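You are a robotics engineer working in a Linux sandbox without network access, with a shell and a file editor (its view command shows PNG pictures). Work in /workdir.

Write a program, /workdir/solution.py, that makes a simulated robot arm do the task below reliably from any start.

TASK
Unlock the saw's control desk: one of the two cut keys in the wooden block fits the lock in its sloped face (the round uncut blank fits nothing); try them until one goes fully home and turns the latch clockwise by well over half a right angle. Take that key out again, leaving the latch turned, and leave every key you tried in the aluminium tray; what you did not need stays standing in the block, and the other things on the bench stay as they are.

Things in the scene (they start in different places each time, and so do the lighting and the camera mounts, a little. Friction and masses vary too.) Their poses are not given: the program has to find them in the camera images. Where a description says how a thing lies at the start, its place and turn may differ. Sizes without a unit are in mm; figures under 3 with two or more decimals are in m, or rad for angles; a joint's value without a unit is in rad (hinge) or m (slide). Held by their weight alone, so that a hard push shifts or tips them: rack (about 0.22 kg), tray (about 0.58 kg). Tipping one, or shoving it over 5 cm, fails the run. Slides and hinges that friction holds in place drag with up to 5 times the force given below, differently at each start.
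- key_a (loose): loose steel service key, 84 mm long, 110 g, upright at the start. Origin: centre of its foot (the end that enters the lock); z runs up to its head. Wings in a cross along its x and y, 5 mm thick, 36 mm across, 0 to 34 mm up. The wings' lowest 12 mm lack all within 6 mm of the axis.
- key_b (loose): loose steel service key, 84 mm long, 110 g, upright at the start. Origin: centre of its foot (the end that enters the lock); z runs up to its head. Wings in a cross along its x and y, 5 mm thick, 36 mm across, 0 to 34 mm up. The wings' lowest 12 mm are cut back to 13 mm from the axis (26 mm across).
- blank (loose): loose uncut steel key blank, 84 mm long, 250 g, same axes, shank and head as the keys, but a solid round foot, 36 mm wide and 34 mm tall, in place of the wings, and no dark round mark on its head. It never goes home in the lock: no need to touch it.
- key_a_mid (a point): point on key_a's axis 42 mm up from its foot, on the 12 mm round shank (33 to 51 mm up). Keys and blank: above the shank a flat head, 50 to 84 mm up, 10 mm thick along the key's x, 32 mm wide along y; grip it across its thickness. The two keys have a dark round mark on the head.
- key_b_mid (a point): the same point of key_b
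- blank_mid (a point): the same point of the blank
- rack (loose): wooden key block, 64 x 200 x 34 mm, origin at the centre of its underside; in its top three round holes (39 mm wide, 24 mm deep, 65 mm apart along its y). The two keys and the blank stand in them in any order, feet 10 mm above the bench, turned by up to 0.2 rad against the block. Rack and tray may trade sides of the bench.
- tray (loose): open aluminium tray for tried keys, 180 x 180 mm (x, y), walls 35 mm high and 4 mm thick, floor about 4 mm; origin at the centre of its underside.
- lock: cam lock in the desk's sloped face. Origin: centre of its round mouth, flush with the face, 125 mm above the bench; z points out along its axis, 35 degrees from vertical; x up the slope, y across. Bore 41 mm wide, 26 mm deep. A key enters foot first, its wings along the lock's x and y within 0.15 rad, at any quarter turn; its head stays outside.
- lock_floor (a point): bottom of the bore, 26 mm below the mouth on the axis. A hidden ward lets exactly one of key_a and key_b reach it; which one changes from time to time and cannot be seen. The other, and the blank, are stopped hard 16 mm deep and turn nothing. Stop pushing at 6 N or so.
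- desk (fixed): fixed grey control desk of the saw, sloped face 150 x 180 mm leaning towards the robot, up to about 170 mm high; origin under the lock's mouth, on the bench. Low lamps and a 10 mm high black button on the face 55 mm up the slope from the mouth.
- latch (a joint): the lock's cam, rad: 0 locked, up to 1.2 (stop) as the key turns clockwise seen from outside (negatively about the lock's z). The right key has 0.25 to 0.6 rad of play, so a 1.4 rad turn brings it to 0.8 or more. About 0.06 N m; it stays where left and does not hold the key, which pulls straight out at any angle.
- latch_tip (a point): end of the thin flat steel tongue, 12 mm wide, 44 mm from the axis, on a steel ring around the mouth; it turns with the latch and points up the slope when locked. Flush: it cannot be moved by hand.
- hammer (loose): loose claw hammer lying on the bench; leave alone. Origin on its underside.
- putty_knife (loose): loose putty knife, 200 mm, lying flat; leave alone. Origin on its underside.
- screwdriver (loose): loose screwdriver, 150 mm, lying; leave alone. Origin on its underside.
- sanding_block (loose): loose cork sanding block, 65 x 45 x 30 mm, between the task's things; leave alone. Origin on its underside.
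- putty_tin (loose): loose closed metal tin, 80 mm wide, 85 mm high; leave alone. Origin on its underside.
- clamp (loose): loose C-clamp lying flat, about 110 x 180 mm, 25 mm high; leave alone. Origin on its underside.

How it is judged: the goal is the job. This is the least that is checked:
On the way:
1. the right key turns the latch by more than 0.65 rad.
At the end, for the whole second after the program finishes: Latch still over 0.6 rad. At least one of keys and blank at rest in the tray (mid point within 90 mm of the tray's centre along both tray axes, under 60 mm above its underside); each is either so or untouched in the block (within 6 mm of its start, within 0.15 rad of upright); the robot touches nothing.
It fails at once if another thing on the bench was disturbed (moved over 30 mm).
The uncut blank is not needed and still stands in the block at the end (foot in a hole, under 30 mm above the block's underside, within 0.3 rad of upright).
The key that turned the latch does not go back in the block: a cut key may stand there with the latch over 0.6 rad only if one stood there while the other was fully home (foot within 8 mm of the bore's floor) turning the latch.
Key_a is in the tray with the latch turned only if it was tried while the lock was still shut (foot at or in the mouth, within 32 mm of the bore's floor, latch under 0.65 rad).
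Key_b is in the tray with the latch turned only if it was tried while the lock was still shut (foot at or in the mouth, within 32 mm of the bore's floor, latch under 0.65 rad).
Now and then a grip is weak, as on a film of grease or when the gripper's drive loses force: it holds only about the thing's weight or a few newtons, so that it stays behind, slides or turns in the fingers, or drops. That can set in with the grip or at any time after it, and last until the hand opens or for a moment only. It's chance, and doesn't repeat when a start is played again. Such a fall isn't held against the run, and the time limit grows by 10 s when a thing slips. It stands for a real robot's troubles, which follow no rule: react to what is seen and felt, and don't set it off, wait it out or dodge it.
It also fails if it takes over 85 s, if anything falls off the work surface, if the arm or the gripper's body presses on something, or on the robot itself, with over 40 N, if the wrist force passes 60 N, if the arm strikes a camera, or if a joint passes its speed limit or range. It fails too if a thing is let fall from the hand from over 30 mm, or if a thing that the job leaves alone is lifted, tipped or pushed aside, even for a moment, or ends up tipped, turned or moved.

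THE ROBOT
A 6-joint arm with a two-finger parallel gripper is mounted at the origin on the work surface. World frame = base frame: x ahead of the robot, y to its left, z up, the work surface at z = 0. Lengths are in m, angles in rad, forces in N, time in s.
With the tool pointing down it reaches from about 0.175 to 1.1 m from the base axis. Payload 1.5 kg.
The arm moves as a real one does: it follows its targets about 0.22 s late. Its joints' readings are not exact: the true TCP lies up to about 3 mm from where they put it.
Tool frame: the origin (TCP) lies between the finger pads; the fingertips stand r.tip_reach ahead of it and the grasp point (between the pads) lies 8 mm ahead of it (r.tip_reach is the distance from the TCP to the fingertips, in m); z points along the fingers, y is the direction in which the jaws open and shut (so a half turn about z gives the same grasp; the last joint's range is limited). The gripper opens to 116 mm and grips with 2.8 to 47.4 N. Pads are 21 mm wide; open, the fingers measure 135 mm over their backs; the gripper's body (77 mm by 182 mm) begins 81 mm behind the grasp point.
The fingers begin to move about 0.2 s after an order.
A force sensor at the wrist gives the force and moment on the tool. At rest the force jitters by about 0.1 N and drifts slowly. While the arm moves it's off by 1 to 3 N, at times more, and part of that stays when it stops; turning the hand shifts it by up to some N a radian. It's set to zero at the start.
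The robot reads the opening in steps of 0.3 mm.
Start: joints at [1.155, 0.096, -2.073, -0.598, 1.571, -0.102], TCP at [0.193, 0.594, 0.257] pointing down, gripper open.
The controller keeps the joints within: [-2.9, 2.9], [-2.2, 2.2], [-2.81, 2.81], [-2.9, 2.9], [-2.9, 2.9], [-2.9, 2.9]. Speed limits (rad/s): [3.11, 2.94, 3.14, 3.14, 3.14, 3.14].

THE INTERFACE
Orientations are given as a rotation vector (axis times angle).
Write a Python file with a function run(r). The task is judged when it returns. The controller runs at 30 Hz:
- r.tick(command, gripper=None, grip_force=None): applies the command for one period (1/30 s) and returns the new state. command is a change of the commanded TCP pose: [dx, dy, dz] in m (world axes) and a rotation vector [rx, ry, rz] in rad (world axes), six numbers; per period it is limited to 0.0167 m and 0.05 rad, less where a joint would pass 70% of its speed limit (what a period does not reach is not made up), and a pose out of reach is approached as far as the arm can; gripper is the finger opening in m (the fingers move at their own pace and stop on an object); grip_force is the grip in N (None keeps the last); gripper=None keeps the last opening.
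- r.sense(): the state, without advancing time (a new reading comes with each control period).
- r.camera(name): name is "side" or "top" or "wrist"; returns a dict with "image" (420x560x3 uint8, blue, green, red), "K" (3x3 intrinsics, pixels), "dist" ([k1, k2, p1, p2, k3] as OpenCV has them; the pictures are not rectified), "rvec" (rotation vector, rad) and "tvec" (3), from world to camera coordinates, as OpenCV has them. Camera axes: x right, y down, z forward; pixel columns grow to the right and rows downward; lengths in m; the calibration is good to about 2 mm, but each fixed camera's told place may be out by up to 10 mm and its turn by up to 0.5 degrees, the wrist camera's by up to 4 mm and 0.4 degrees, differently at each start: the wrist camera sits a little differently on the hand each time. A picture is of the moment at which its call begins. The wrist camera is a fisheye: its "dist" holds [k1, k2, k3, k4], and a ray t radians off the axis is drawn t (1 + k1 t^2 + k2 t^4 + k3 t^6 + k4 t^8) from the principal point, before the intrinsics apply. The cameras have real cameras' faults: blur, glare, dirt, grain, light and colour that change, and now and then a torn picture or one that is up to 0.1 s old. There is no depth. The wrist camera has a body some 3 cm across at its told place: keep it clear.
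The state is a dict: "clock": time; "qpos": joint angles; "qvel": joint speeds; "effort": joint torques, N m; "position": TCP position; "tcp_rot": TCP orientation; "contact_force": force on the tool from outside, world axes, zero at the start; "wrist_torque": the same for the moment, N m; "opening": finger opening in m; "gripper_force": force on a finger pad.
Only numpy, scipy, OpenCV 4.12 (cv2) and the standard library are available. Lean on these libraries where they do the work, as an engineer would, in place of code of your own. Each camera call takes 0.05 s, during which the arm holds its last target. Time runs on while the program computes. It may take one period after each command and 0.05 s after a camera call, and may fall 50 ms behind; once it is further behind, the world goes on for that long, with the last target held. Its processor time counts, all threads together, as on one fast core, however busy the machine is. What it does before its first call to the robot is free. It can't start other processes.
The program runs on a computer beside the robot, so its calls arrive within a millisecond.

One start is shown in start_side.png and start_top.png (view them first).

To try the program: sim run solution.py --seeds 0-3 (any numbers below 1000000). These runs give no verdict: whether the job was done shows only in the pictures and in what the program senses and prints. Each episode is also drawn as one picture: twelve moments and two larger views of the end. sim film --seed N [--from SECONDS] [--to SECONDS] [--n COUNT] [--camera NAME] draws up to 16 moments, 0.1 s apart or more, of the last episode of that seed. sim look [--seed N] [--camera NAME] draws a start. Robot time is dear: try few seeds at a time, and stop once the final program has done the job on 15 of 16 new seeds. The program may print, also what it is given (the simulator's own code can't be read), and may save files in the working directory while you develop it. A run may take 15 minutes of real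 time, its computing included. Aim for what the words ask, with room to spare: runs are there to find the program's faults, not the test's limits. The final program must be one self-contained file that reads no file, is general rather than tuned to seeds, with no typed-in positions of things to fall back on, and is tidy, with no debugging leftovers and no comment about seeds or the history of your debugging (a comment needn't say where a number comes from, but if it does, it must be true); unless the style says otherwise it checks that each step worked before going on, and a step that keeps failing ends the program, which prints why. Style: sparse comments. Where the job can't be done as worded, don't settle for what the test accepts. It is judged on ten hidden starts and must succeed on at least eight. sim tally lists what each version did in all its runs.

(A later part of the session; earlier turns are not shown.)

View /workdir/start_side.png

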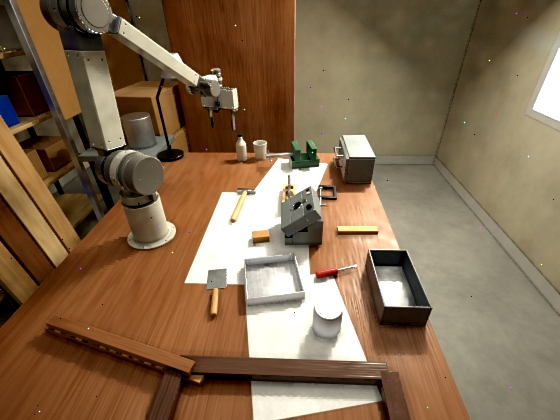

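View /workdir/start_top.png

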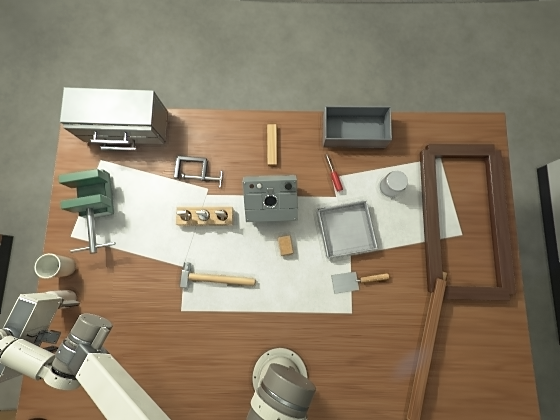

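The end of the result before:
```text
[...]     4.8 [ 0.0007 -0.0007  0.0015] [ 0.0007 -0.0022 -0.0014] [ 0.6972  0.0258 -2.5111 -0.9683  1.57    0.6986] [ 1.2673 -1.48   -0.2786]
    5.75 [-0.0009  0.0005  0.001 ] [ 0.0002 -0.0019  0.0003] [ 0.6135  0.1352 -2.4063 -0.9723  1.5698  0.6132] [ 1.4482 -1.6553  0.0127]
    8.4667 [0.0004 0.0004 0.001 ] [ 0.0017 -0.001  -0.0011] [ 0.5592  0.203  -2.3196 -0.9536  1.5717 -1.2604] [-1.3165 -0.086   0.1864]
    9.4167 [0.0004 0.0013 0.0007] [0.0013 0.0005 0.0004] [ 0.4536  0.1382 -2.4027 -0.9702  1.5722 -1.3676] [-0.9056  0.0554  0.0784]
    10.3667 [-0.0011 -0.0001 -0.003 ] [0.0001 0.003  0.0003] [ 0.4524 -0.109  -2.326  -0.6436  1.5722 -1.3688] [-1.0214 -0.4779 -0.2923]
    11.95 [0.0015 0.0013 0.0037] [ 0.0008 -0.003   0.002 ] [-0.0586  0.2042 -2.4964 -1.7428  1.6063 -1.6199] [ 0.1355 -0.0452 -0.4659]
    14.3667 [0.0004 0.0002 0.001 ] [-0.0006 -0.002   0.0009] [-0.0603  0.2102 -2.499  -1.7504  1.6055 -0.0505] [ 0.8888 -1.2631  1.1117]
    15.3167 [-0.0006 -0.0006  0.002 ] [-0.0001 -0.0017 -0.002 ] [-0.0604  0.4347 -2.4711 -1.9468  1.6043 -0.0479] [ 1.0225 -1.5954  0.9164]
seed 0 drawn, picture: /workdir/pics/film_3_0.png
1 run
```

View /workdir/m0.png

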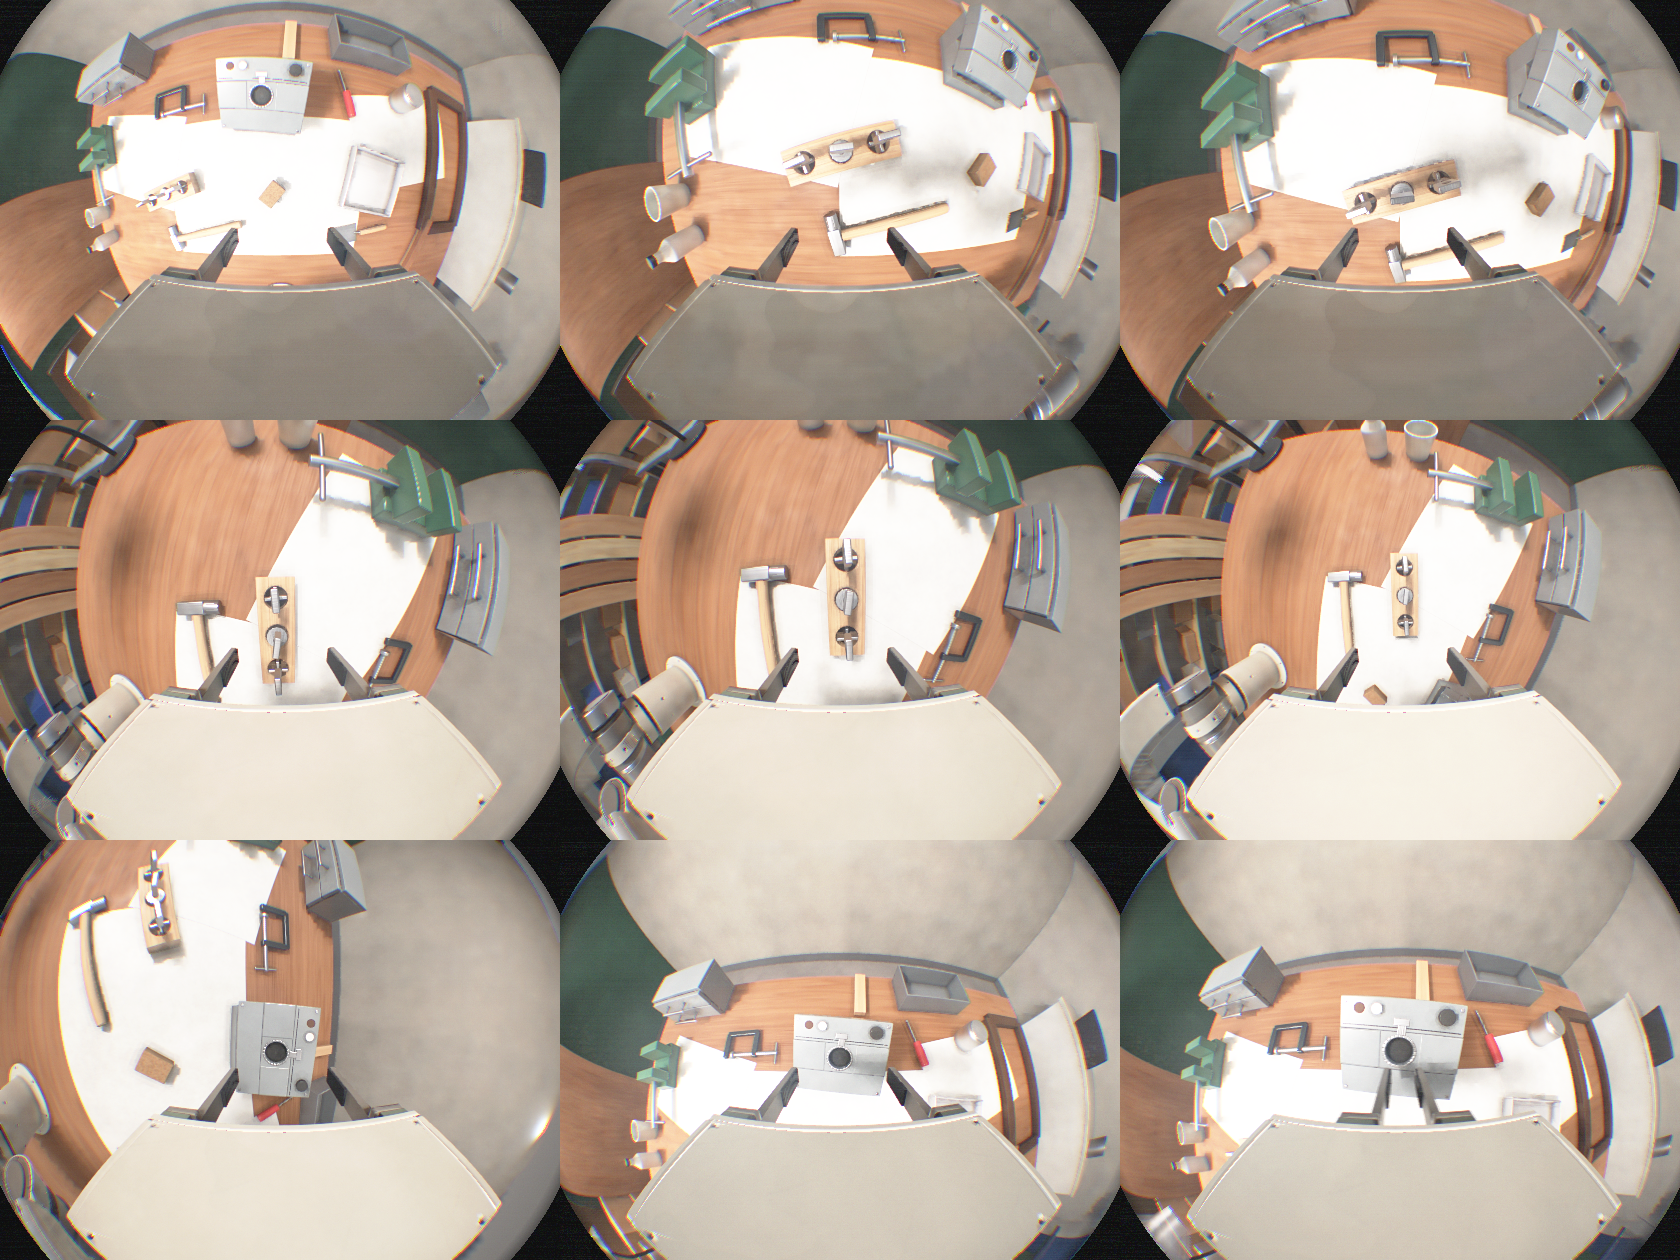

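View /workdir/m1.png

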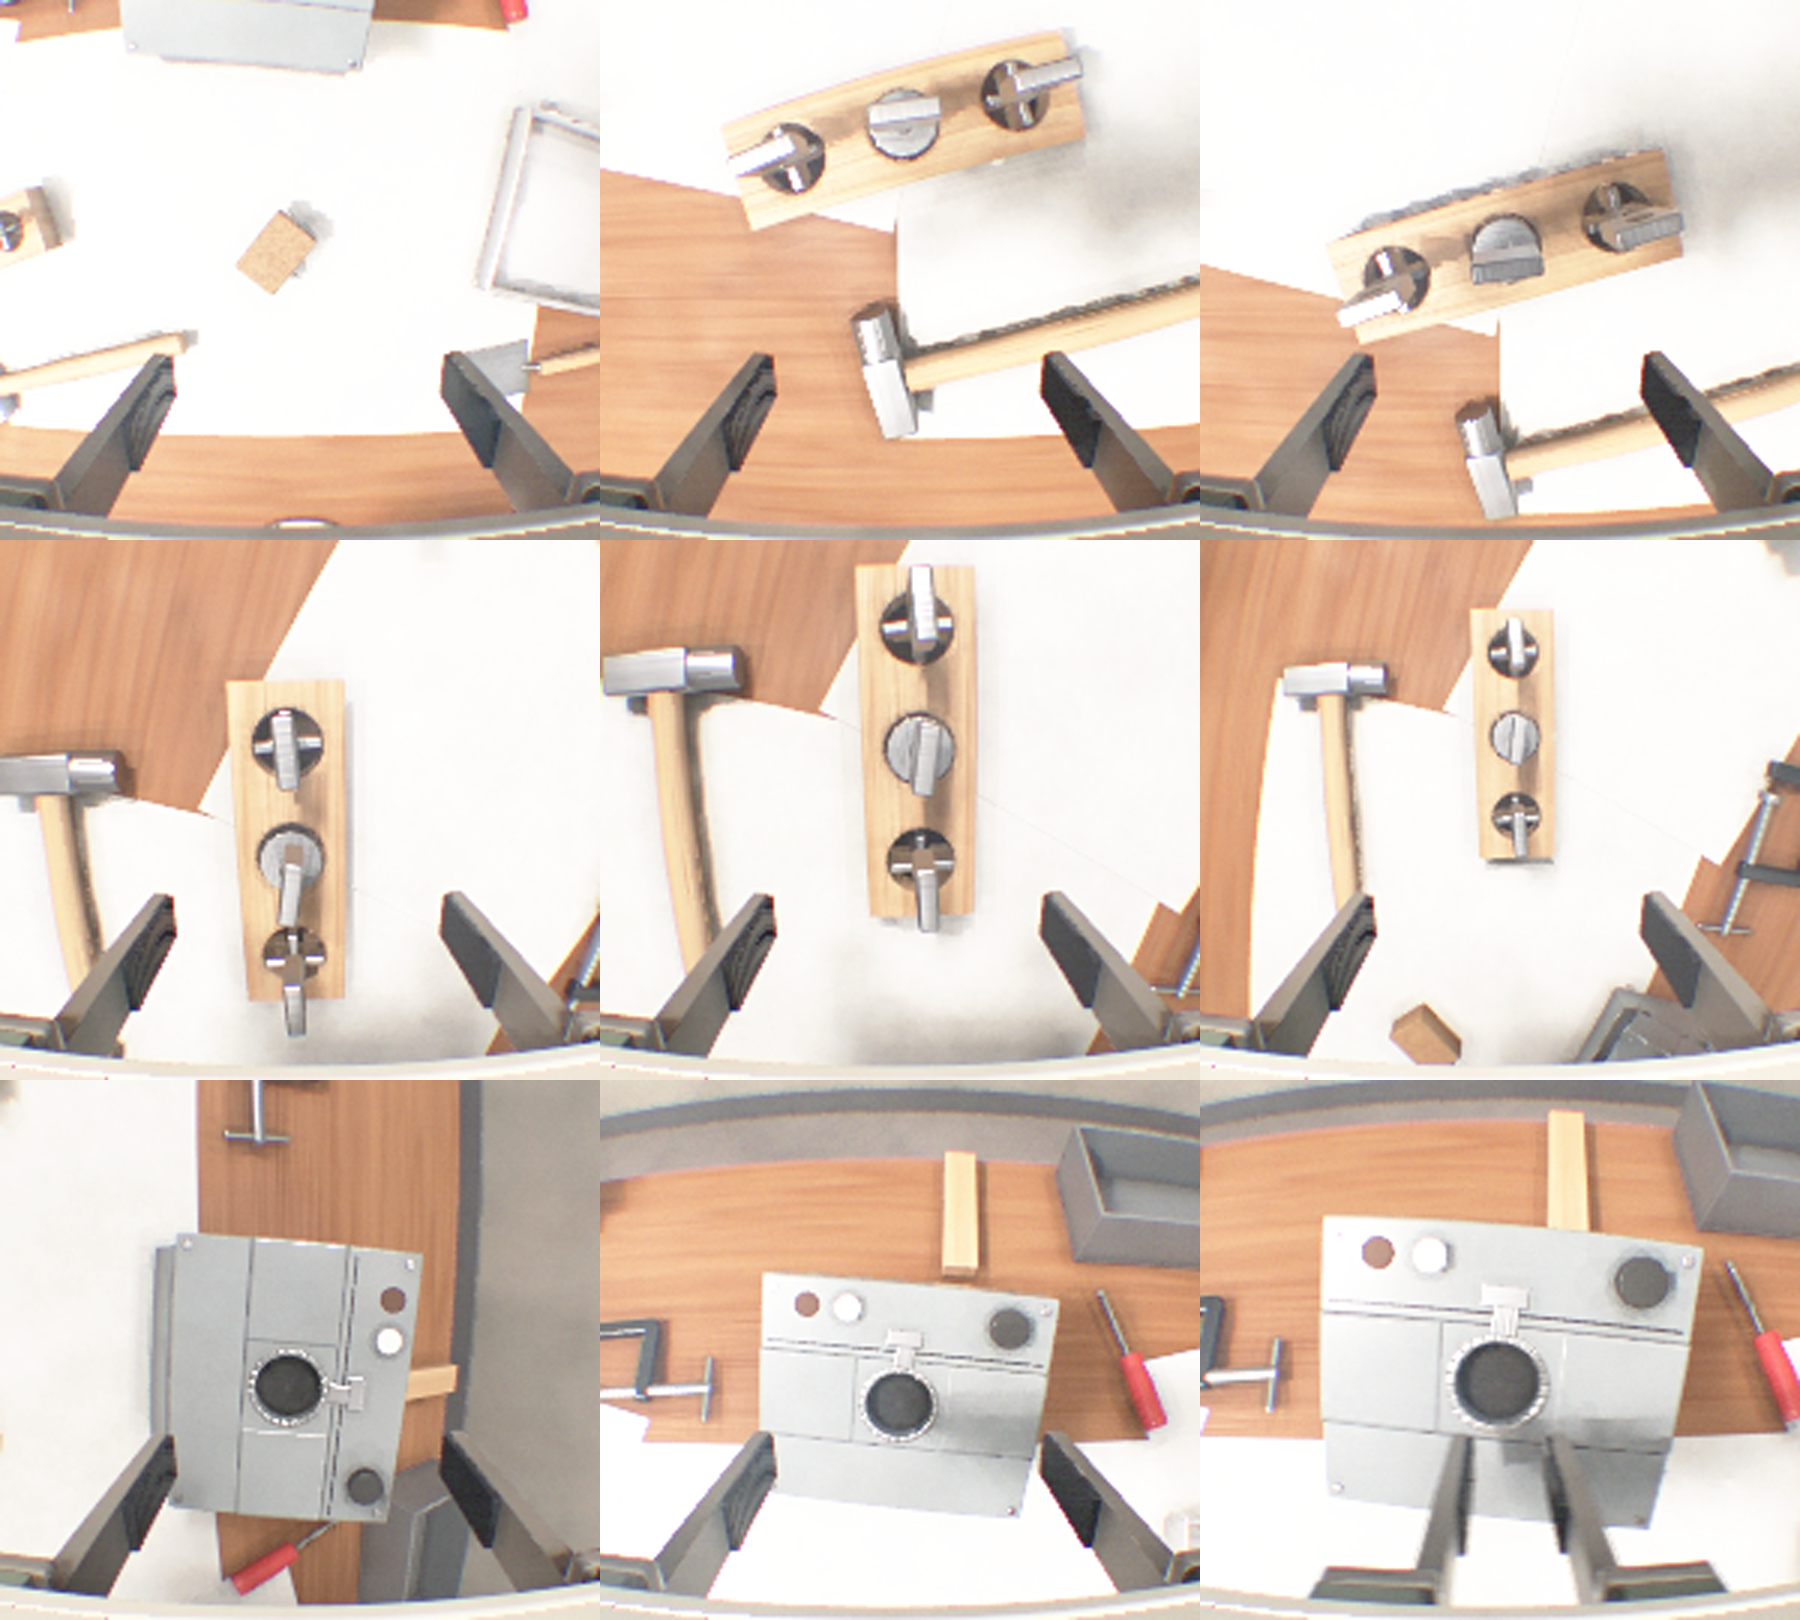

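```bash
cd /workdir; python3 -c "
import matplotlib" ; cat > vis.py <<'E'
import cv2
import numpy as np
from scipy.optimize import least_squares
from scipy.spatial.transform import Rotation as Rot

MM = 1e-3
SLOPE = np.radians(35)
LOCK_HEIGHT = 125 * MM


def pose(p=(0, 0, 0), rotvec=(0, 0, 0)):
    T = np.eye(4)
    T[:3, :3] = cv2.Rodrigues(np.array(rotvec, float))[0]
    T[:3, 3] = p
    return T


def shift(x=0.0, y=0.0, z=0.0):
    return pose((x, y, z))


def spin(x=0.0, y=0.0, z=0.0):
    return pose(rotvec=(x, y, z))


def rotvec(T):
    return Rot.from_matrix(T[:3, :3]).as_rotvec()


def apply(T, pts):
    return pts @ T[:3, :3].T + T[:3, 3]


def heading(v):
    return np.arctan2(v[1], v[0])


inv = np.linalg.inv
FLIP = spin(x=np.pi)
LOCK_ON_DESK = shift(z=LOCK_HEIGHT) @ spin(y=-SLOPE)


# Edge models: arrays (n, 2, 3) of points on an edge, each with a neighbour 1 mm along it.

def line(a, b, step=5):
    a, b = np.array(a, float), np.array(b, float)
    length = np.linalg.norm(b - a)
    n = max(2, round(length / step))
    p = a + np.outer((np.arange(n) + 0.5) / n, b - a)
    return np.stack([p, p + (b - a) / length], 1) * MM


def rectangle(hx, hy, z, step=5):
    c = [(hx, hy, z), (-hx, hy, z), (-hx, -hy, z), (hx, -hy, z)]
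    return np.vstack([line(c[i - 1], c[i], step) for i in range(4)])


def circle(x, y, z, radius, n):
    a = (np.arange(n)[:, None] + 0.5) * 2 * np.pi / n + [0, 1 / radius]
    return np.stack([x + radius * np.cos(a), y + radius * np.sin(a), z + 0 * a], -1) * MM


HOLES = (-65, 0, 65)
RACK = np.vstack([rectangle(32, 100, 34, 7)] + [circle(0, y, 34, 19.5, 16) for y in HOLES])
TRAY = rectangle(88, 88, 35, 8)
FACE = np.vstack([rectangle(75, 90, 0, 10), circle(0, 0, 0, 20.5, 40)])


class View:
    """One picture with its camera; `mount` corrects the told camera pose."""

    def __init__(self, shot, hand=None):
        self.image = shot["image"].astype(np.float32)
        self.smooth = cv2.GaussianBlur(self.image, (0, 0), 0.7)
        self.K, self.dist = np.array(shot["K"]), np.array(shot["dist"], float)
        self.told = pose(np.ravel(shot["tvec"]), np.ravel(shot["rvec"]))
        self.hand = hand
        self.mount = np.eye(4)

    def project(self, pts, mount=None):
        c = apply((self.mount if mount is None else mount) @ self.told, pts)
        rho = np.hypot(c[..., 0], c[..., 1]) + 1e-12
        k = self.dist
        if self.hand is None:
            t = rho / np.maximum(c[..., 2], 1e-3)
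            t = t * (1 + k[0] * t ** 2 + k[1] * t ** 4 + k[4] * t ** 6)
        else:
            t = np.arctan2(rho, c[..., 2])
            t = t * np.polyval([k[3], k[2], k[1], k[0], 1], t * t)
        return c[..., :2] * (t / rho)[..., None] * np.diag(self.K)[:2] + self.K[:2, 2]

    def sample(self, uv):
        return cv2.remap(self.smooth, uv.astype(np.float32), None, cv2.INTER_LINEAR,
                         borderMode=cv2.BORDER_REPLICATE)

    def edges(self, model, reach):
        """Image normals, nearest strong edge points and their weights for a posed model."""
        uv = self.project(model)
        t = uv[:, 1] - uv[:, 0]
        normal = t[:, ::-1] * [1, -1] / (np.linalg.norm(t, axis=1, keepdims=True) + 1e-9)
        s = np.arange(-reach - 1, reach + 1.01, 0.25)
        profile = self.sample(uv[:, :1] + s[:, None] * normal[:, None])
        g = np.linalg.norm(profile[:, 4:] - profile[:, :-4], axis=2)
        s = s[2:-2]
        peak = (g[:, 1:-1] >= g[:, :-2]) & (g[:, 1:-1] >= g[:, 2:])
        merit = peak * g[:, 1:-1] * np.exp(-0.5 * (s[1:-1] / (0.7 * reach)) ** 2)
        i, k = np.arange(len(g)), merit.argmax(1) + 1
        a, b, c = g[i, k - 1], g[i, k], g[i, k + 1]
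        offset = s[k] + 0.125 * np.clip((c - a) / np.maximum(2 * b - a - c, 1e-3), -1, 1)
        weight = peak.any(1) * b / (b + 15)
        return normal, uv[:, 0] + offset[:, None] * normal, weight


def fit(terms, sigma, reaches=(4, 2.5, 1.5)):
    """Fit parameters x (prior: 0 +- sigma) so that model edges fall on picture edges.

    terms: (view, model, x -> pose of the model, x -> camera mount or None).
    Returns x and the share of model points that lie on an edge.
    """
    sigma = np.array(sigma, float)
    x = np.zeros(len(sigma))
    for reach in reaches:
        found = []
        for view, model, place, mount in terms:
            if mount:
                view.mount = mount(x)
            found.append(view.edges(apply(place(x), model), reach))

        def misfit(x):
            return np.concatenate([
                ((v.project(apply(place(x), m[:, 0]), mount(x) if mount else None) - e) * n).sum(1)
                for (v, m, place, mount), (n, e, _) in zip(terms, found)])

        weight = np.concatenate([f[2] for f in found])
        d = misfit(x)
        J = np.stack([(misfit(x + 0.01 * s) - d) / 0.01 for s in np.diag(sigma)], 1)
        step = np.zeros(len(x))
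        for _ in range(6):
            w = weight / (1 + ((d + J @ step) / (0.3 * reach)) ** 2) ** 2
            step = -np.linalg.solve(J.T @ (J * w[:, None]) + np.eye(len(x)), J.T @ (w * d) + x / sigma)
        x = x + step * sigma
    return x, np.mean((np.abs(d + J @ step) < 0.8) & (weight > 0.25))


def planar(T, x):
    return shift(x[0], x[1]) @ T @ spin(z=x[2])


class PlanMap:
    """Edge directions of a picture, redrawn in plan on level slices over the bench."""

    def __init__(self, view, box, cell):
        self.view, self.box, self.cell, self.slices = view, box, cell, {}
        self.grid = np.stack(np.meshgrid(np.arange(box[0], box[1], cell), np.arange(box[2], box[3], cell),
                                         [0.0], indexing="ij"), -1)[:, :, 0]

    def slice(self, z):
        if z not in self.slices:
            plan = self.view.sample(self.view.project(self.grid + [0, 0, z]))
            gx, gy = cv2.Sobel(plan, -1, 0, 1, scale=1 / 8), cv2.Sobel(plan, -1, 1, 0, scale=1 / 8)
            add = np.ones((1, 3))
            xx, yy, xy = (cv2.transform(a, add) for a in (gx * gx, gy * gy, gx * gy))
            power = xx + yy
            norm = power + 0.5 * cv2.blur(power, (7, 7)) + 12
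            self.slices[z] = (xx - yy) / norm, 2 * xy / norm
        return self.slices[z]

    def score(self, model, layer=0.015):
        """Edge agreement of the model with its origin at each cell."""
        t = model[:, 1] - model[:, 0]
        angle = 2 * np.arctan2(t[:, 1], t[:, 0])
        cells = np.round(model[:, 0, :2] / self.cell).astype(int)
        base = model[:, 0, 2].min()
        levels = np.round(base + np.round((model[:, 0, 2] - base) / layer) * layer, 3)
        h, w = self.grid.shape[:2]
        total = np.zeros((h, w), np.float32)
        for (i, j), z, a in zip(cells, levels, angle):
            c, s = self.slice(z)
            src = np.s_[max(i, 0):h + min(i, 0), max(j, 0):w + min(j, 0)]
            dst = np.s_[max(-i, 0):h + min(-i, 0), max(-j, 0):w + min(-j, 0)]
            total[dst] -= cv2.addWeighted(c[src], np.cos(a), s[src], np.sin(a), 0)
        return total / len(model)


def search(main, helper, model, yaws):
    """Best planar pose in `main`; `helper` is a less exactly placed camera that only votes."""
    best = (-1, None)
    for yaw in yaws:
        turned = apply(spin(z=yaw), model)
        score = main.score(turned)
        if helper:
            score = score + 0.7 * cv2.dilate(helper.score(turned), np.ones((11, 11)))
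        i = np.unravel_index(score.argmax(), score.shape)
        if score[i] > best[0]:
            best = (score[i], pose(main.grid[i], (0, 0, yaw)))
    return best
E
cat > t1.py <<'E'
from vis import *
import pickle,time,glob
np.set_printoptions(precision=4,suppress=True,linewidth=200)
sh,log=pickle.load(open('d/p1.pk','rb'))
for s,p,w in log[140:200:3]: print(round(s['clock'],2),(s['position']-p)*1e3,s['contact_force'],s['wrist_torque'])
V=[View(c,pose(s['position'],s['tcp_rot'])) for s,c in sh]
top=View(pickle.load(open(glob.glob('d/p0_0*')[0],'rb'))['top'])
t=time.time()
box=(.25,.85,-.55,.55)
A,B=PlanMap(V[0],box,.003),PlanMap(top,box,.003)
res=[]
for m in (RACK[::2],apply(LOCK_ON_DESK,FACE[::2]),TRAY[::2]):
    res.append(search(A,B,m,np.arange(-.48,.5,.06))[1])
    for a,b in ((A,B),(A,None),(B,None)):
        s,T=search(a,b,m,np.arange(-.48,.5,.06)); print(s,T[:2,3],heading(T[:,0]),time.time()-t)
rack,desk,tray=res
x,q=fit([(V[1],RACK,lambda x:planar(rack,x),None)],[.01,.01,.1],(6,4,2.5,1.5));rack=planar(rack,x)
x,q=fit([(V[7],FACE,lambda x:planar(desk,x)@LOCK_ON_DESK,None)],[.01,.01,.1],(6,4,2.5,1.5));desk=planar(desk,x)
mt=lambda x:pose(x[6:9],x[9:12])
t=time.time()
x,q=fit([(V[i],RACK,lambda x:planar(rack,x),mt) for i in (1,2,3,4,5)]+[(V[i],FACE,lambda x:planar(desk,x[3:])@LOCK_ON_DESK,mt) for i in (0,6,7,8)],[.01,.01,.1]*2+[.002]*3+[.004]*3,(4,2.5,1.5,1.5))
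print(x,q,time.time()-t)
rack=planar(rack,x);desk=planar(desk,x[3:])
for i in (1,2,3,4,5): print(i,fit([(V[i],RACK,lambda x:shift(z=x[3])@planar(rack,x),None)],[.01,.01,.1,.005]))
for i in (0,6,7,8): print(i,fit([(V[i],FACE,lambda x:shift(z=x[3])@planar(desk,x)@LOCK_ON_DESK,None)],[.01,.01,.1,.005]))
g=np.stack(np.meshgrid(np.arange(100,-100,-.33),np.arange(110,-110,-.33),[0],indexing='ij'),-1)[:,:,0]*MM
ims=[]
for i in (6,8):
    im=V[i].sample(V[i].project(apply(desk@LOCK_ON_DESK,g))).astype(np.uint8)
    for p in FACE[:,0]: cv2.circle(im,(int((110-p[1]*1e3)/.33),int((100-p[0]*1e3)/.33)),1,(0,0,255),-1)
    ims.append(im)
cv2.imwrite('m0.png',np.hstack(ims))
E
python3 t1.py
```

View /workdir/m0.png

```text
4.8 [ 0.7496 -0.6598  1.5231] [ 1.2673 -1.48   -0.2786] [-0.0663 -0.0513 -0.0107]
4.95 [-9.6526 -0.1     1.8783] [ 1.3085 -1.2809 -0.1348] [-0.0564 -0.0411 -0.0144]
5.05 [-32.6376   1.044    3.2402] [ 0.3101 -1.7174 -0.1832] [-0.0549  0.0188  0.0004]
5.15 [-46.6181   2.2725   4.1982] [-1.9815 -2.1325 -1.7414] [-0.0508  0.0334 -0.0192]
5.25 [-36.6464   2.691    3.7439] [ 1.3994 -3.8044  0.8483] [-0.0522 -0.05   -0.0081]
5.35 [-17.0441   2.3073   2.355 ] [ 2.4696 -1.2877  0.9724] [-0.0548 -0.1283 -0.011 ]
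5.45 [-6.396   1.2674  1.2004] [ 1.5806 -1.6183  0.2408] [-0.0668 -0.1024 -0.0189]
5.55 [-2.7941  0.4064  0.6707] [ 1.5229 -1.3693  0.5688] [-0.0628 -0.0758 -0.0097]
5.65 [-1.6014  0.2477  0.773 ] [ 0.9591 -1.3066  0.1946] [-0.0584 -0.0496 -0.0087]
5.75 [-0.8973  0.4592  1.0274] [ 1.4482 -1.6553  0.0127] [-0.0662 -0.0469 -0.0127]
5.9 [-0.5365  0.6187  1.0764] [ 1.3578 -1.573   0.1381] [-0.0521 -0.0486 -0.0107]
6.0 [-1.0486  0.5851  0.9765] [ 1.7869 -1.117   0.3161] [-0.0599 -0.0529 -0.021 ]
6.1 [-1.8421  0.5291  0.9155] [ 1.4601 -0.8413  0.1781] [-0.0615 -0.0424 -0.0177]
6.2 [-2.7099  0.5253  0.9242] [ 1.1021 -1.4164  0.3276] [-0.0575 -0.0473 -0.0294]
6.3 [-3.6047  0.5379  0.9622] [ 0.3268 -2.1693  0.0758] [-0.0475 -0.0436 -0.0177]
6.4 [-4.4508  0.5701  1.0258] [ 0.8835 -1.1539 -0.7256] [-0.0555 -0.0354 -0.016 ]
6.5 [-5.171   0.6283  1.1314] [-0.2405 -1.3397 -0.5578] [-0.0548 -0.0421 -0.0097]
6.6 [-5.7606  0.6913  1.2444] [ 0.4587 -1.5419 -0.3672] [-0.037  -0.0548 -0.0164]
6.7 [-6.1743  0.7678  1.3944] [ 2.893  -0.9791  0.9992] [-0.0214 -0.0391 -0.019 ]
6.8 [-6.4218  0.8563  1.5554] [ 0.4763 -1.2023 -0.3895] [-0.0164 -0.0251 -0.0158]
0.44646472 [0.754 0.023] -0.12 0.18114638328552246
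0.40119752 [0.421 0.347] 0.23999999999999996 0.22132396697998047
0.4922709 [ 0.445 -0.262] -0.12 0.2640073299407959
0.7202444 [0.625 0.041] -0.12 0.49700284004211426
0.6296112 [0.625 0.041] -0.12 0.5317614078521729
0.7357515 [0.67  0.032] 0.1799999999999999 0.5659866333007812
0.5988022 [ 0.454 -0.256] -0.12 0.6849830150604248
0.55152243 [ 0.454 -0.256] -0.12 0.7117531299591064
0.57147527 [0.469 0.281] 0.12 0.738189697265625
[-0.     -0.0047  0.0104  0.0027  0.0013 -0.0205  0.0009  0.0018  0.0024 -0.0012  0.0008 -0.0024] 0.45689655172413796 0.03379225730895996
1 (array([-0.0022, -0.0008,  0.037 , -0.0003]), np.float64(0.4032258064516129))
2 (array([-0.0003, -0.0031,  0.0046,  0.0016]), np.float64(0.1774193548387097))
3 (array([ 0.001 , -0.0004,  0.0002,  0.0005]), np.float64(0.0))
4 (array([ 0.0015,  0.0006, -0.0068,  0.0004]), np.float64(0.0))
5 (array([-0.0005, -0.0038, -0.0012,  0.0005]), np.float64(0.1532258064516129))
0 (array([ 0.0011,  0.0006, -0.0081, -0.0009]), np.float64(0.8773584905660378))
6 (array([ 0.0009, -0.0003, -0.0004, -0.0012]), np.float64(0.9433962264150944))
7 (array([-0.0001, -0.0001,  0.0008, -0.0004]), np.float64(0.9528301886792453))
8 (array([ 0.0003, -0.0003,  0.0014, -0.0007]), np.float64(0.9716981132075472))
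Traceback (most recent call last):
  File "<string>", line 2, in <module>
    import matplotlib
ModuleNotFoundError: No module named 'matplotlib'
```

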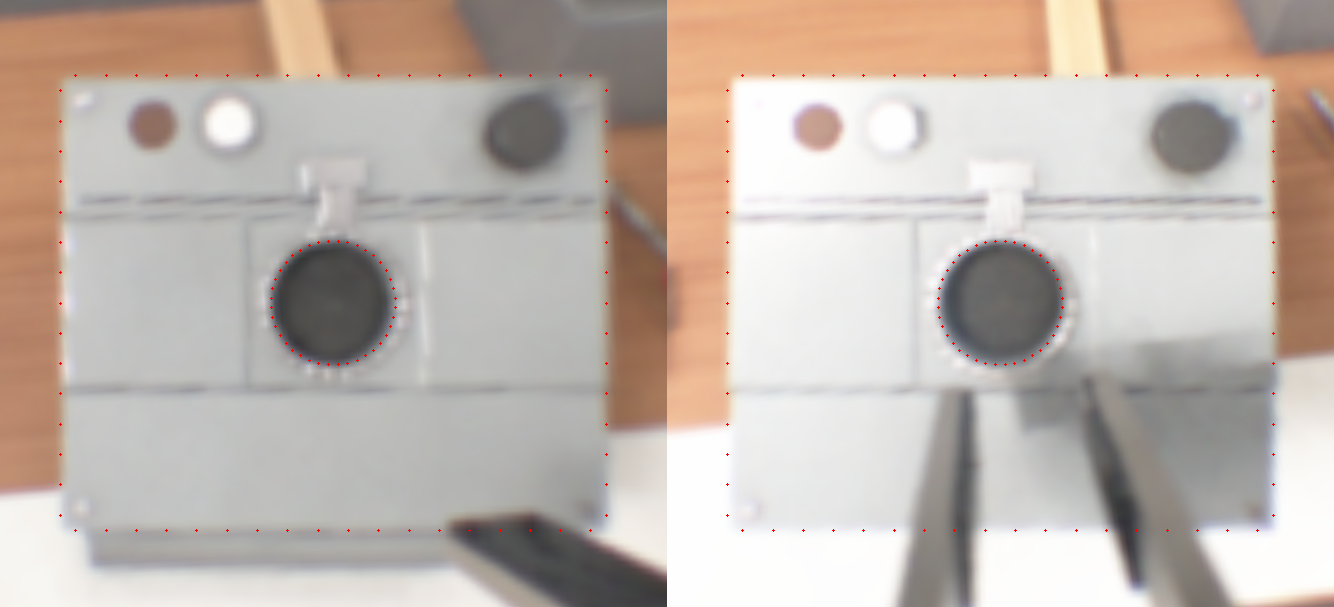

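```bash
cd /workdir; cat > probe2.py <<'E'
import numpy as np, cv2, pickle, os, time
from scipy.spatial.transform import Rotation as Rot
def down(yaw): return Rot.from_euler('z',yaw)*Rot.from_euler('x',np.pi)
def run(r):
    s=r.sense(); P=[s['position'].copy(),Rot.from_rotvec(s['tcp_rot'])]
    p=np.array([.39,0,.30]);R=down(0);d=p-P[0];w=(R*P[1].inv()).as_rotvec()
    for k in np.diff(0.5-0.5*np.cos(np.linspace(0,np.pi,65))): r.tick(np.r_[d*k,w*k])
    for i in range(12): s=r.tick(np.zeros(6))
    name='d/s_%d.pk'%(time.time()*1000%1e9)
    pickle.dump((s,r.camera('wrist'),r.camera('top'),r.camera('side')),open(name,'wb'));print(name)
E
sim run probe2.py --seeds 2-11 | grep -E "seed.*ran|d/s"; python3 -c "
import cv2,numpy as np,pickle,glob
ims=[pickle.load(open(f,'rb'))[1]['image'][30:300,60:500] for f in sorted(glob.glob('d/s_*'))]
ims+=[ims[0]*0]*2
cv2.imwrite('m0.png',np.vstack([np.hstack(ims[i*4:i*4+4]) for i in range(3)]))
"
```

View /workdir/m0.png

```text
seed 2: ran (3.98 s)
    d/s_223810447.pk
seed 3: ran (3.98 s)
    d/s_223810400.pk
seed 4: ran (3.98 s)
    d/s_223810347.pk
seed 5: ran (3.98 s)
    d/s_223810432.pk
seed 6: ran (3.98 s)
    d/s_223814483.pk
seed 7: ran (3.98 s)
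    d/s_223814360.pk
seed 8: ran (3.98 s)
    d/s_223814416.pk
seed 9: ran (3.98 s)
    d/s_223814573.pk
seed 10: ran (3.98 s)
    d/s_223818241.pk
seed 11: ran (3.98 s)
    d/s_223818049.pk
```

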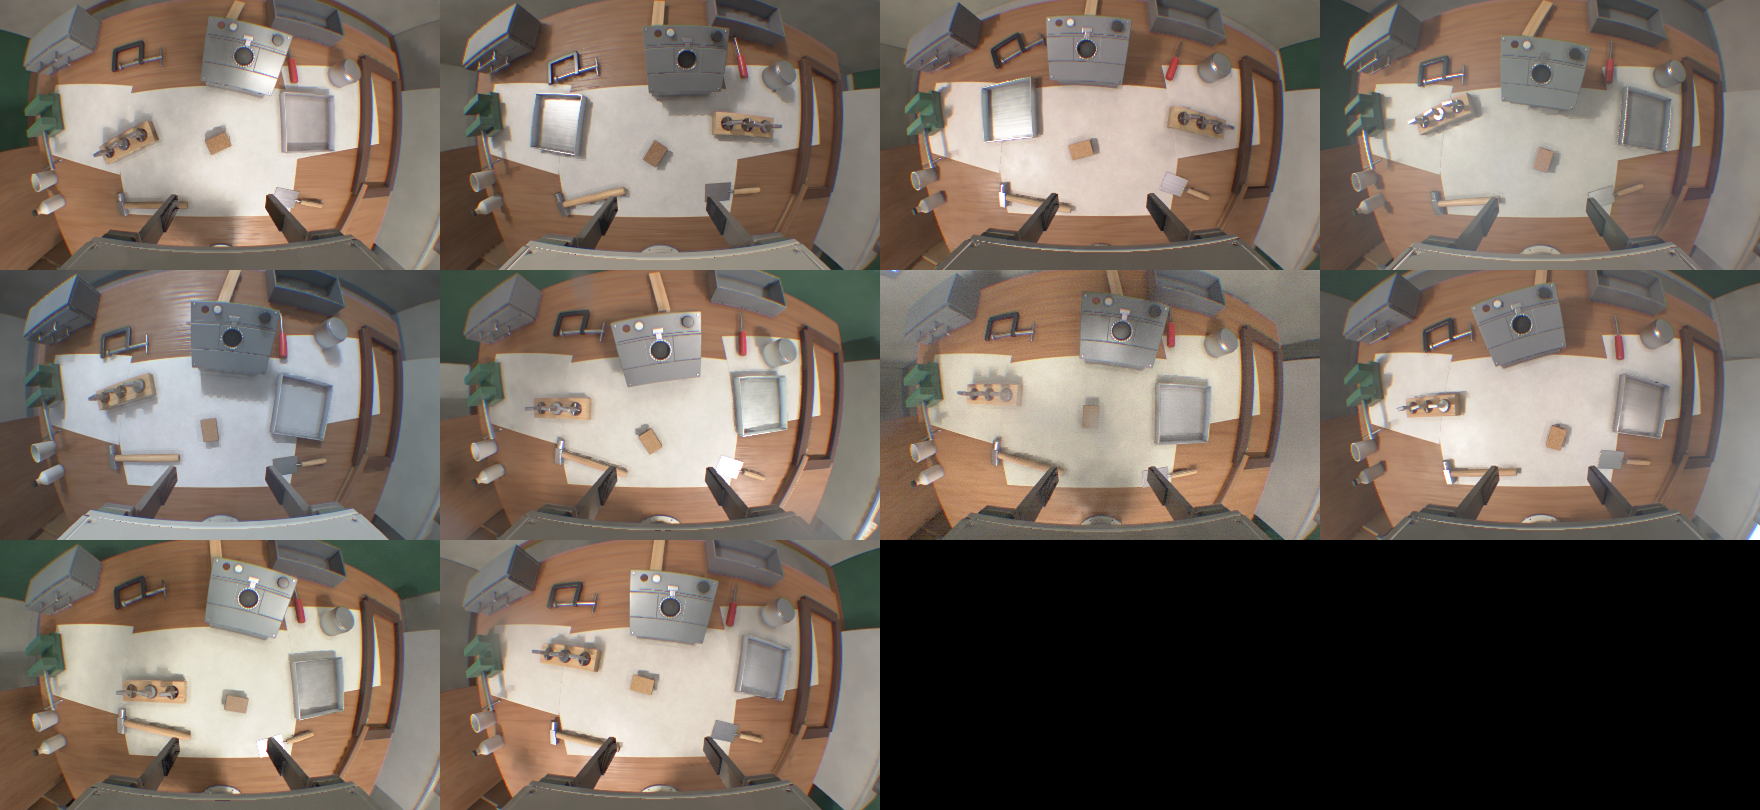

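```bash
cd /workdir; python3 - <<'E'
s=open('vis.py').read()
s=s.replace('''    return np.vstack([line(c[i - 1], c[i], step) for i in range(4)])''','''    return [line(c[i - 1], c[i], step) for i in range(4)]''')
s=s.replace('''RACK = np.vstack([rectangle(32, 100, 34, 7)] + [circle(0, y, 34, 19.5, 16) for y in HOLES])''','''RACK = rectangle(32, 100, 34, 7) + [circle(0, y, 34, 19.5, 16) for y in HOLES]''')
s=s.replace('''FACE = np.vstack([rectangle(75, 90, 0, 10), circle(0, 0, 0, 20.5, 40)])''','''FACE = rectangle(75, 90, 0, 10) + [circle(0, 0, 0, 20.5, 40)]
DESK = [apply(LOCK_ON_DESK, part) for part in FACE]''')
s=s.replace('''    x = np.zeros(len(sigma))
''','''    x = np.zeros(len(sigma))
    terms = [(view, np.vstack(model), place, mount) for view, model, place, mount in terms]
''')
s=s[:s.index('    def score(self')]+'''    def agreement(self, part, layer=0.015):
        """How well the part's edges agree with the picture, for the model's origin at each cell."""
        t = part[:, 1] - part[:, 0]
        angle = 2 * np.arctan2(t[:, 1], t[:, 0])
        cells = np.round(part[:, 0, :2] / self.cell).astype(int)
        levels = np.round(0.035 + np.round((part[:, 0, 2] - 0.035) / layer) * layer, 3)
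        h, w = self.grid.shape[:2]
        total = np.zeros((h, w), np.float32)
        for (i, j), z, a in zip(cells, levels, angle):
            c, s = self.slice(z)
            src = np.s_[max(i, 0):h + min(i, 0), max(j, 0):w + min(j, 0)]
            dst = np.s_[max(-i, 0):h + min(-i, 0), max(-j, 0):w + min(-j, 0)]
            total[dst] += cv2.addWeighted(c[src], -np.cos(a), s[src], -np.sin(a), 0)
        return total / len(part)

    def score(self, model, yaw):
        """Geometric mean over the parts, so that all of them have to be there."""
        logs = [np.log(np.maximum(self.agreement(apply(spin(z=yaw), part[::2])), 0.03)) for part in model]
        return np.exp(np.mean(logs, 0))


def search(main, helper, model, yaws, taken=()):
    """Best planar pose in `main`; `helper` is a less exactly placed camera that only votes."""
    free = np.ones(main.grid.shape[:2], bool)
    for T in taken:
        free &= np.linalg.norm(main.grid[..., :2] - T[:2, 3], axis=-1) > 0.15
    best = (-1, None)
    for yaw in yaws:
        score = main.score(model, yaw)
        if helper:
            score = score * (0.3 + cv2.dilate(helper.score(model, yaw), np.ones((11, 11))))
        i = np.unravel_index((score * free).argmax(), score.shape)
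        if score[i] > best[0]:
            best = (score[i], pose(main.grid[i], (0, 0, yaw)))
    return best
'''
open('vis.py','w').write(s)
E
cat > t2.py <<'E'
from vis import *
import pickle,time,glob
np.set_printoptions(precision=3,suppress=True,linewidth=200)
sh,log=pickle.load(open('d/p1.pk','rb'))
D=[pickle.load(open(f,'rb')) for f in sorted(glob.glob('d/s_*'))]+[(*sh[0],pickle.load(open(glob.glob('d/p0_0*')[0],'rb'))['top'],0)]
ims=[]
for s,w,t,_ in D:
    V=View(w,1);box=(.25,.85,-.55,.55)
    A,B=PlanMap(V,box,.003),PlanMap(View(t),box,.003)
    im=cv2.resize(w['image'],None,fx=1,fy=1);taken=[]
    for m in (DESK,RACK,TRAY):
        o=''
        for a,b in ((B,None),(A,None),(A,B)):
            s,T=search(a,b,m,np.arange(-.48,.5,.06),taken); o+='%.2f %s %5.2f | '%(s,T[:2,3],heading(T[:,0]))
        s2=search(A,B,m,np.arange(-.48,.5,.06),taken+[T])[0]
        x,q=fit([(V,m,lambda x:planar(T,x),None)],[.01,.01,.1],(2.5,1.5))
        T=planar(T,x)
        print(o,'2nd %.2f'%s2,x,'%.2f'%q);taken.append(T)
        for p in V.project(apply(T,np.vstack(m)[:,0])): im[int(p[1]+.5),int(p[0]+.5)]=(0,0,255)
    print();ims.append(im[30:300,60:500])
ims+=[ims[0]*0]*2
cv2.imwrite('m0.png',np.vstack([np.hstack(ims[i*4:i*4+4]) for i in range(3)]))
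E
python3 t2.py
```

```text
0.57 [ 0.643 -0.049] -0.18 | 0.45 [ 0.649 -0.049] -0.12 | 0.39 [ 0.652 -0.046] -0.18 |  2nd 0.10 [ 0.001 -0.001  0.032] 0.69
0.48 [0.463 0.293]  0.36 | 0.45 [0.463 0.296]  0.36 | 0.35 [0.463 0.296]  0.36 |  2nd 0.09 [-0.    -0.001 -0.022] 0.85
0.69 [ 0.52  -0.271]  0.06 | 0.66 [ 0.526 -0.253]  0.06 | 0.62 [ 0.526 -0.253]  0.06 |  2nd 0.15 [-0.001 -0.001  0.02 ] 0.70

0.54 [ 0.649 -0.064]  0.06 | 0.44 [ 0.643 -0.055]  0.12 | 0.36 [ 0.643 -0.055]  0.12 |  2nd 0.12 [ 0.002  0.001 -0.04 ] 0.75
0.48 [ 0.52  -0.262]  0.00 | 0.46 [ 0.517 -0.25 ]  0.00 | 0.36 [ 0.517 -0.25 ]  0.00 |  2nd 0.10 [ 0.001 -0.003  0.013] 0.87
0.72 [0.535 0.32 ] -0.18 | 0.63 [0.529 0.332] -0.18 | 0.64 [0.529 0.332] -0.18 |  2nd 0.12 [ 0.001 -0.001 -0.03 ] 0.94

0.64 [0.667 0.035] -0.06 | 0.51 [0.664 0.035] -0.12 | 0.47 [0.664 0.035] -0.12 |  2nd 0.13 [ 0.005 -0.001 -0.002] 0.70
0.44 [ 0.526 -0.304] -0.12 | 0.41 [ 0.529 -0.301] -0.12 | 0.30 [ 0.529 -0.301] -0.12 |  2nd 0.09 [ 0.    -0.004  0.012] 0.78
0.64 [0.565 0.284]  0.06 | 0.64 [0.562 0.287]  0.00 | 0.56 [0.562 0.284]  0.06 |  2nd 0.21 [ 0.001  0.003 -0.02 ] 0.85

0.58 [0.628 0.005] -0.12 | 0.57 [0.61  0.002] -0.12 | 0.48 [0.61  0.002] -0.12 |  2nd 0.12 [-0.001 -0.001  0.008] 0.79
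0.48 [0.568 0.308]  0.24 | 0.37 [0.553 0.302]  0.24 | 0.29 [0.553 0.302]  0.24 |  2nd 0.08 [0.001 0.001 0.009] 0.69
0.61 [ 0.556 -0.337] -0.06 | 0.59 [ 0.541 -0.328] -0.06 | 0.54 [ 0.541 -0.328] -0.06 |  2nd 0.11 [ 0.002 -0.002 -0.003] 0.85

0.52 [ 0.622 -0.025] -0.12 | 0.46 [ 0.622 -0.022] -0.06 | 0.37 [ 0.622 -0.022] -0.06 |  2nd 0.10 [ 0.001 -0.001 -0.027] 0.84
0.45 [0.532 0.296]  0.18 | 0.41 [0.529 0.299]  0.18 | 0.30 [0.529 0.299]  0.18 |  2nd 0.09 [-0.     0.001 -0.003] 0.77
0.64 [ 0.478 -0.256] -0.12 | 0.61 [ 0.478 -0.247] -0.12 | 0.57 [ 0.478 -0.247] -0.12 |  2nd 0.15 [-0.     0.001  0.001] 0.77

0.69 [ 0.598 -0.004]  0.18 | 0.60 [0.595 0.002]  0.12 | 0.58 [0.595 0.002]  0.12 |  2nd 0.13 [-0.001  0.001  0.022] 0.86
0.44 [0.487 0.314] -0.12 | 0.44 [0.481 0.317] -0.12 | 0.33 [0.481 0.317] -0.12 |  2nd 0.08 [0.001 0.    0.022] 0.86
0.70 [ 0.514 -0.307]  0.18 | 0.59 [ 0.487 -0.301]  0.18 | 0.56 [ 0.511 -0.295]  0.18 |  2nd 0.19 [-0.004  0.001 -0.014] 0.72

0.57 [ 0.64  -0.043] -0.12 | 0.55 [ 0.64  -0.043] -0.12 | 0.48 [ 0.64  -0.043] -0.12 |  2nd 0.11 [0.001 0.001 0.002] 0.96
0.48 [0.526 0.341] -0.12 | 0.49 [0.529 0.344] -0.12 | 0.38 [0.529 0.344] -0.12 |  2nd 0.09 [-0.001  0.002 -0.023] 0.89
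0.66 [ 0.463 -0.25 ]  0.06 | 0.60 [ 0.46  -0.241]  0.06 | 0.58 [ 0.46  -0.241]  0.06 |  2nd 0.14 [-0.    0.   -0.01] 0.83

0.60 [0.667 0.047]  0.30 | 0.58 [0.658 0.044]  0.30 | 0.52 [0.658 0.044]  0.30 |  2nd 0.12 [-0.001 -0.    -0.014] 0.85
0.39 [0.505 0.359]  0.00 | 0.38 [0.49  0.353] -0.06 | 0.26 [0.49  0.353] -0.06 |  2nd 0.08 [0.    0.002 0.021] 0.88
0.61 [ 0.493 -0.31 ] -0.12 | 0.59 [ 0.484 -0.304] -0.06 | 0.53 [ 0.484 -0.304] -0.06 |  2nd 0.27 [ 0.001 -0.    -0.021] 0.76

0.60 [ 0.643 -0.055] -0.18 | 0.53 [ 0.649 -0.058] -0.18 | 0.48 [ 0.649 -0.058] -0.18 |  2nd 0.09 [-0.001  0.     0.012] 0.70
0.19 [0.754 0.23 ]  0.18 | 0.41 [0.436 0.203] -0.06 | 0.18 [0.436 0.203] -0.06 |  2nd 0.09 [-0.     0.003 -0.013] 0.88
0.35 [ 0.466 -0.301]  0.18 | 0.60 [ 0.475 -0.289]  0.18 | 0.39 [ 0.475 -0.289]  0.18 |  2nd 0.13 [-0.    -0.002  0.018] 0.74

0.72 [ 0.628 -0.022] -0.12 | 0.54 [ 0.622 -0.019] -0.12 | 0.55 [ 0.622 -0.019] -0.12 |  2nd 0.10 [ 0.002  0.001 -0.026] 0.61
0.45 [0.553 0.281] -0.24 | 0.51 [0.547 0.284] -0.24 | 0.38 [0.547 0.284] -0.24 |  2nd 0.08 [-0.001 -0.     0.006] 0.92
0.59 [ 0.511 -0.328] -0.12 | 0.53 [ 0.514 -0.31 ] -0.12 | 0.42 [ 0.514 -0.313] -0.12 |  2nd 0.15 [0.    0.002 0.02 ] 0.70

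0.69 [0.67  0.032]  0.18 | 0.62 [0.625 0.041] -0.12 | 0.25 [0.625 0.041] -0.12 |  2nd 0.09 [ 0.001 -0.    -0.005] 0.78
0.50 [ 0.445 -0.262] -0.12 | 0.32 [0.421 0.347]  0.24 | 0.12 [0.421 0.347]  0.24 |  2nd 0.09 [-0.002  0.002  0.03 ] 0.91
0.24 [ 0.703 -0.151]  0.06 | 0.55 [ 0.454 -0.256] -0.12 | 0.21 [ 0.454 -0.256] -0.12 |  2nd 0.12 [ 0.001  0.    -0.031] 0.68
```

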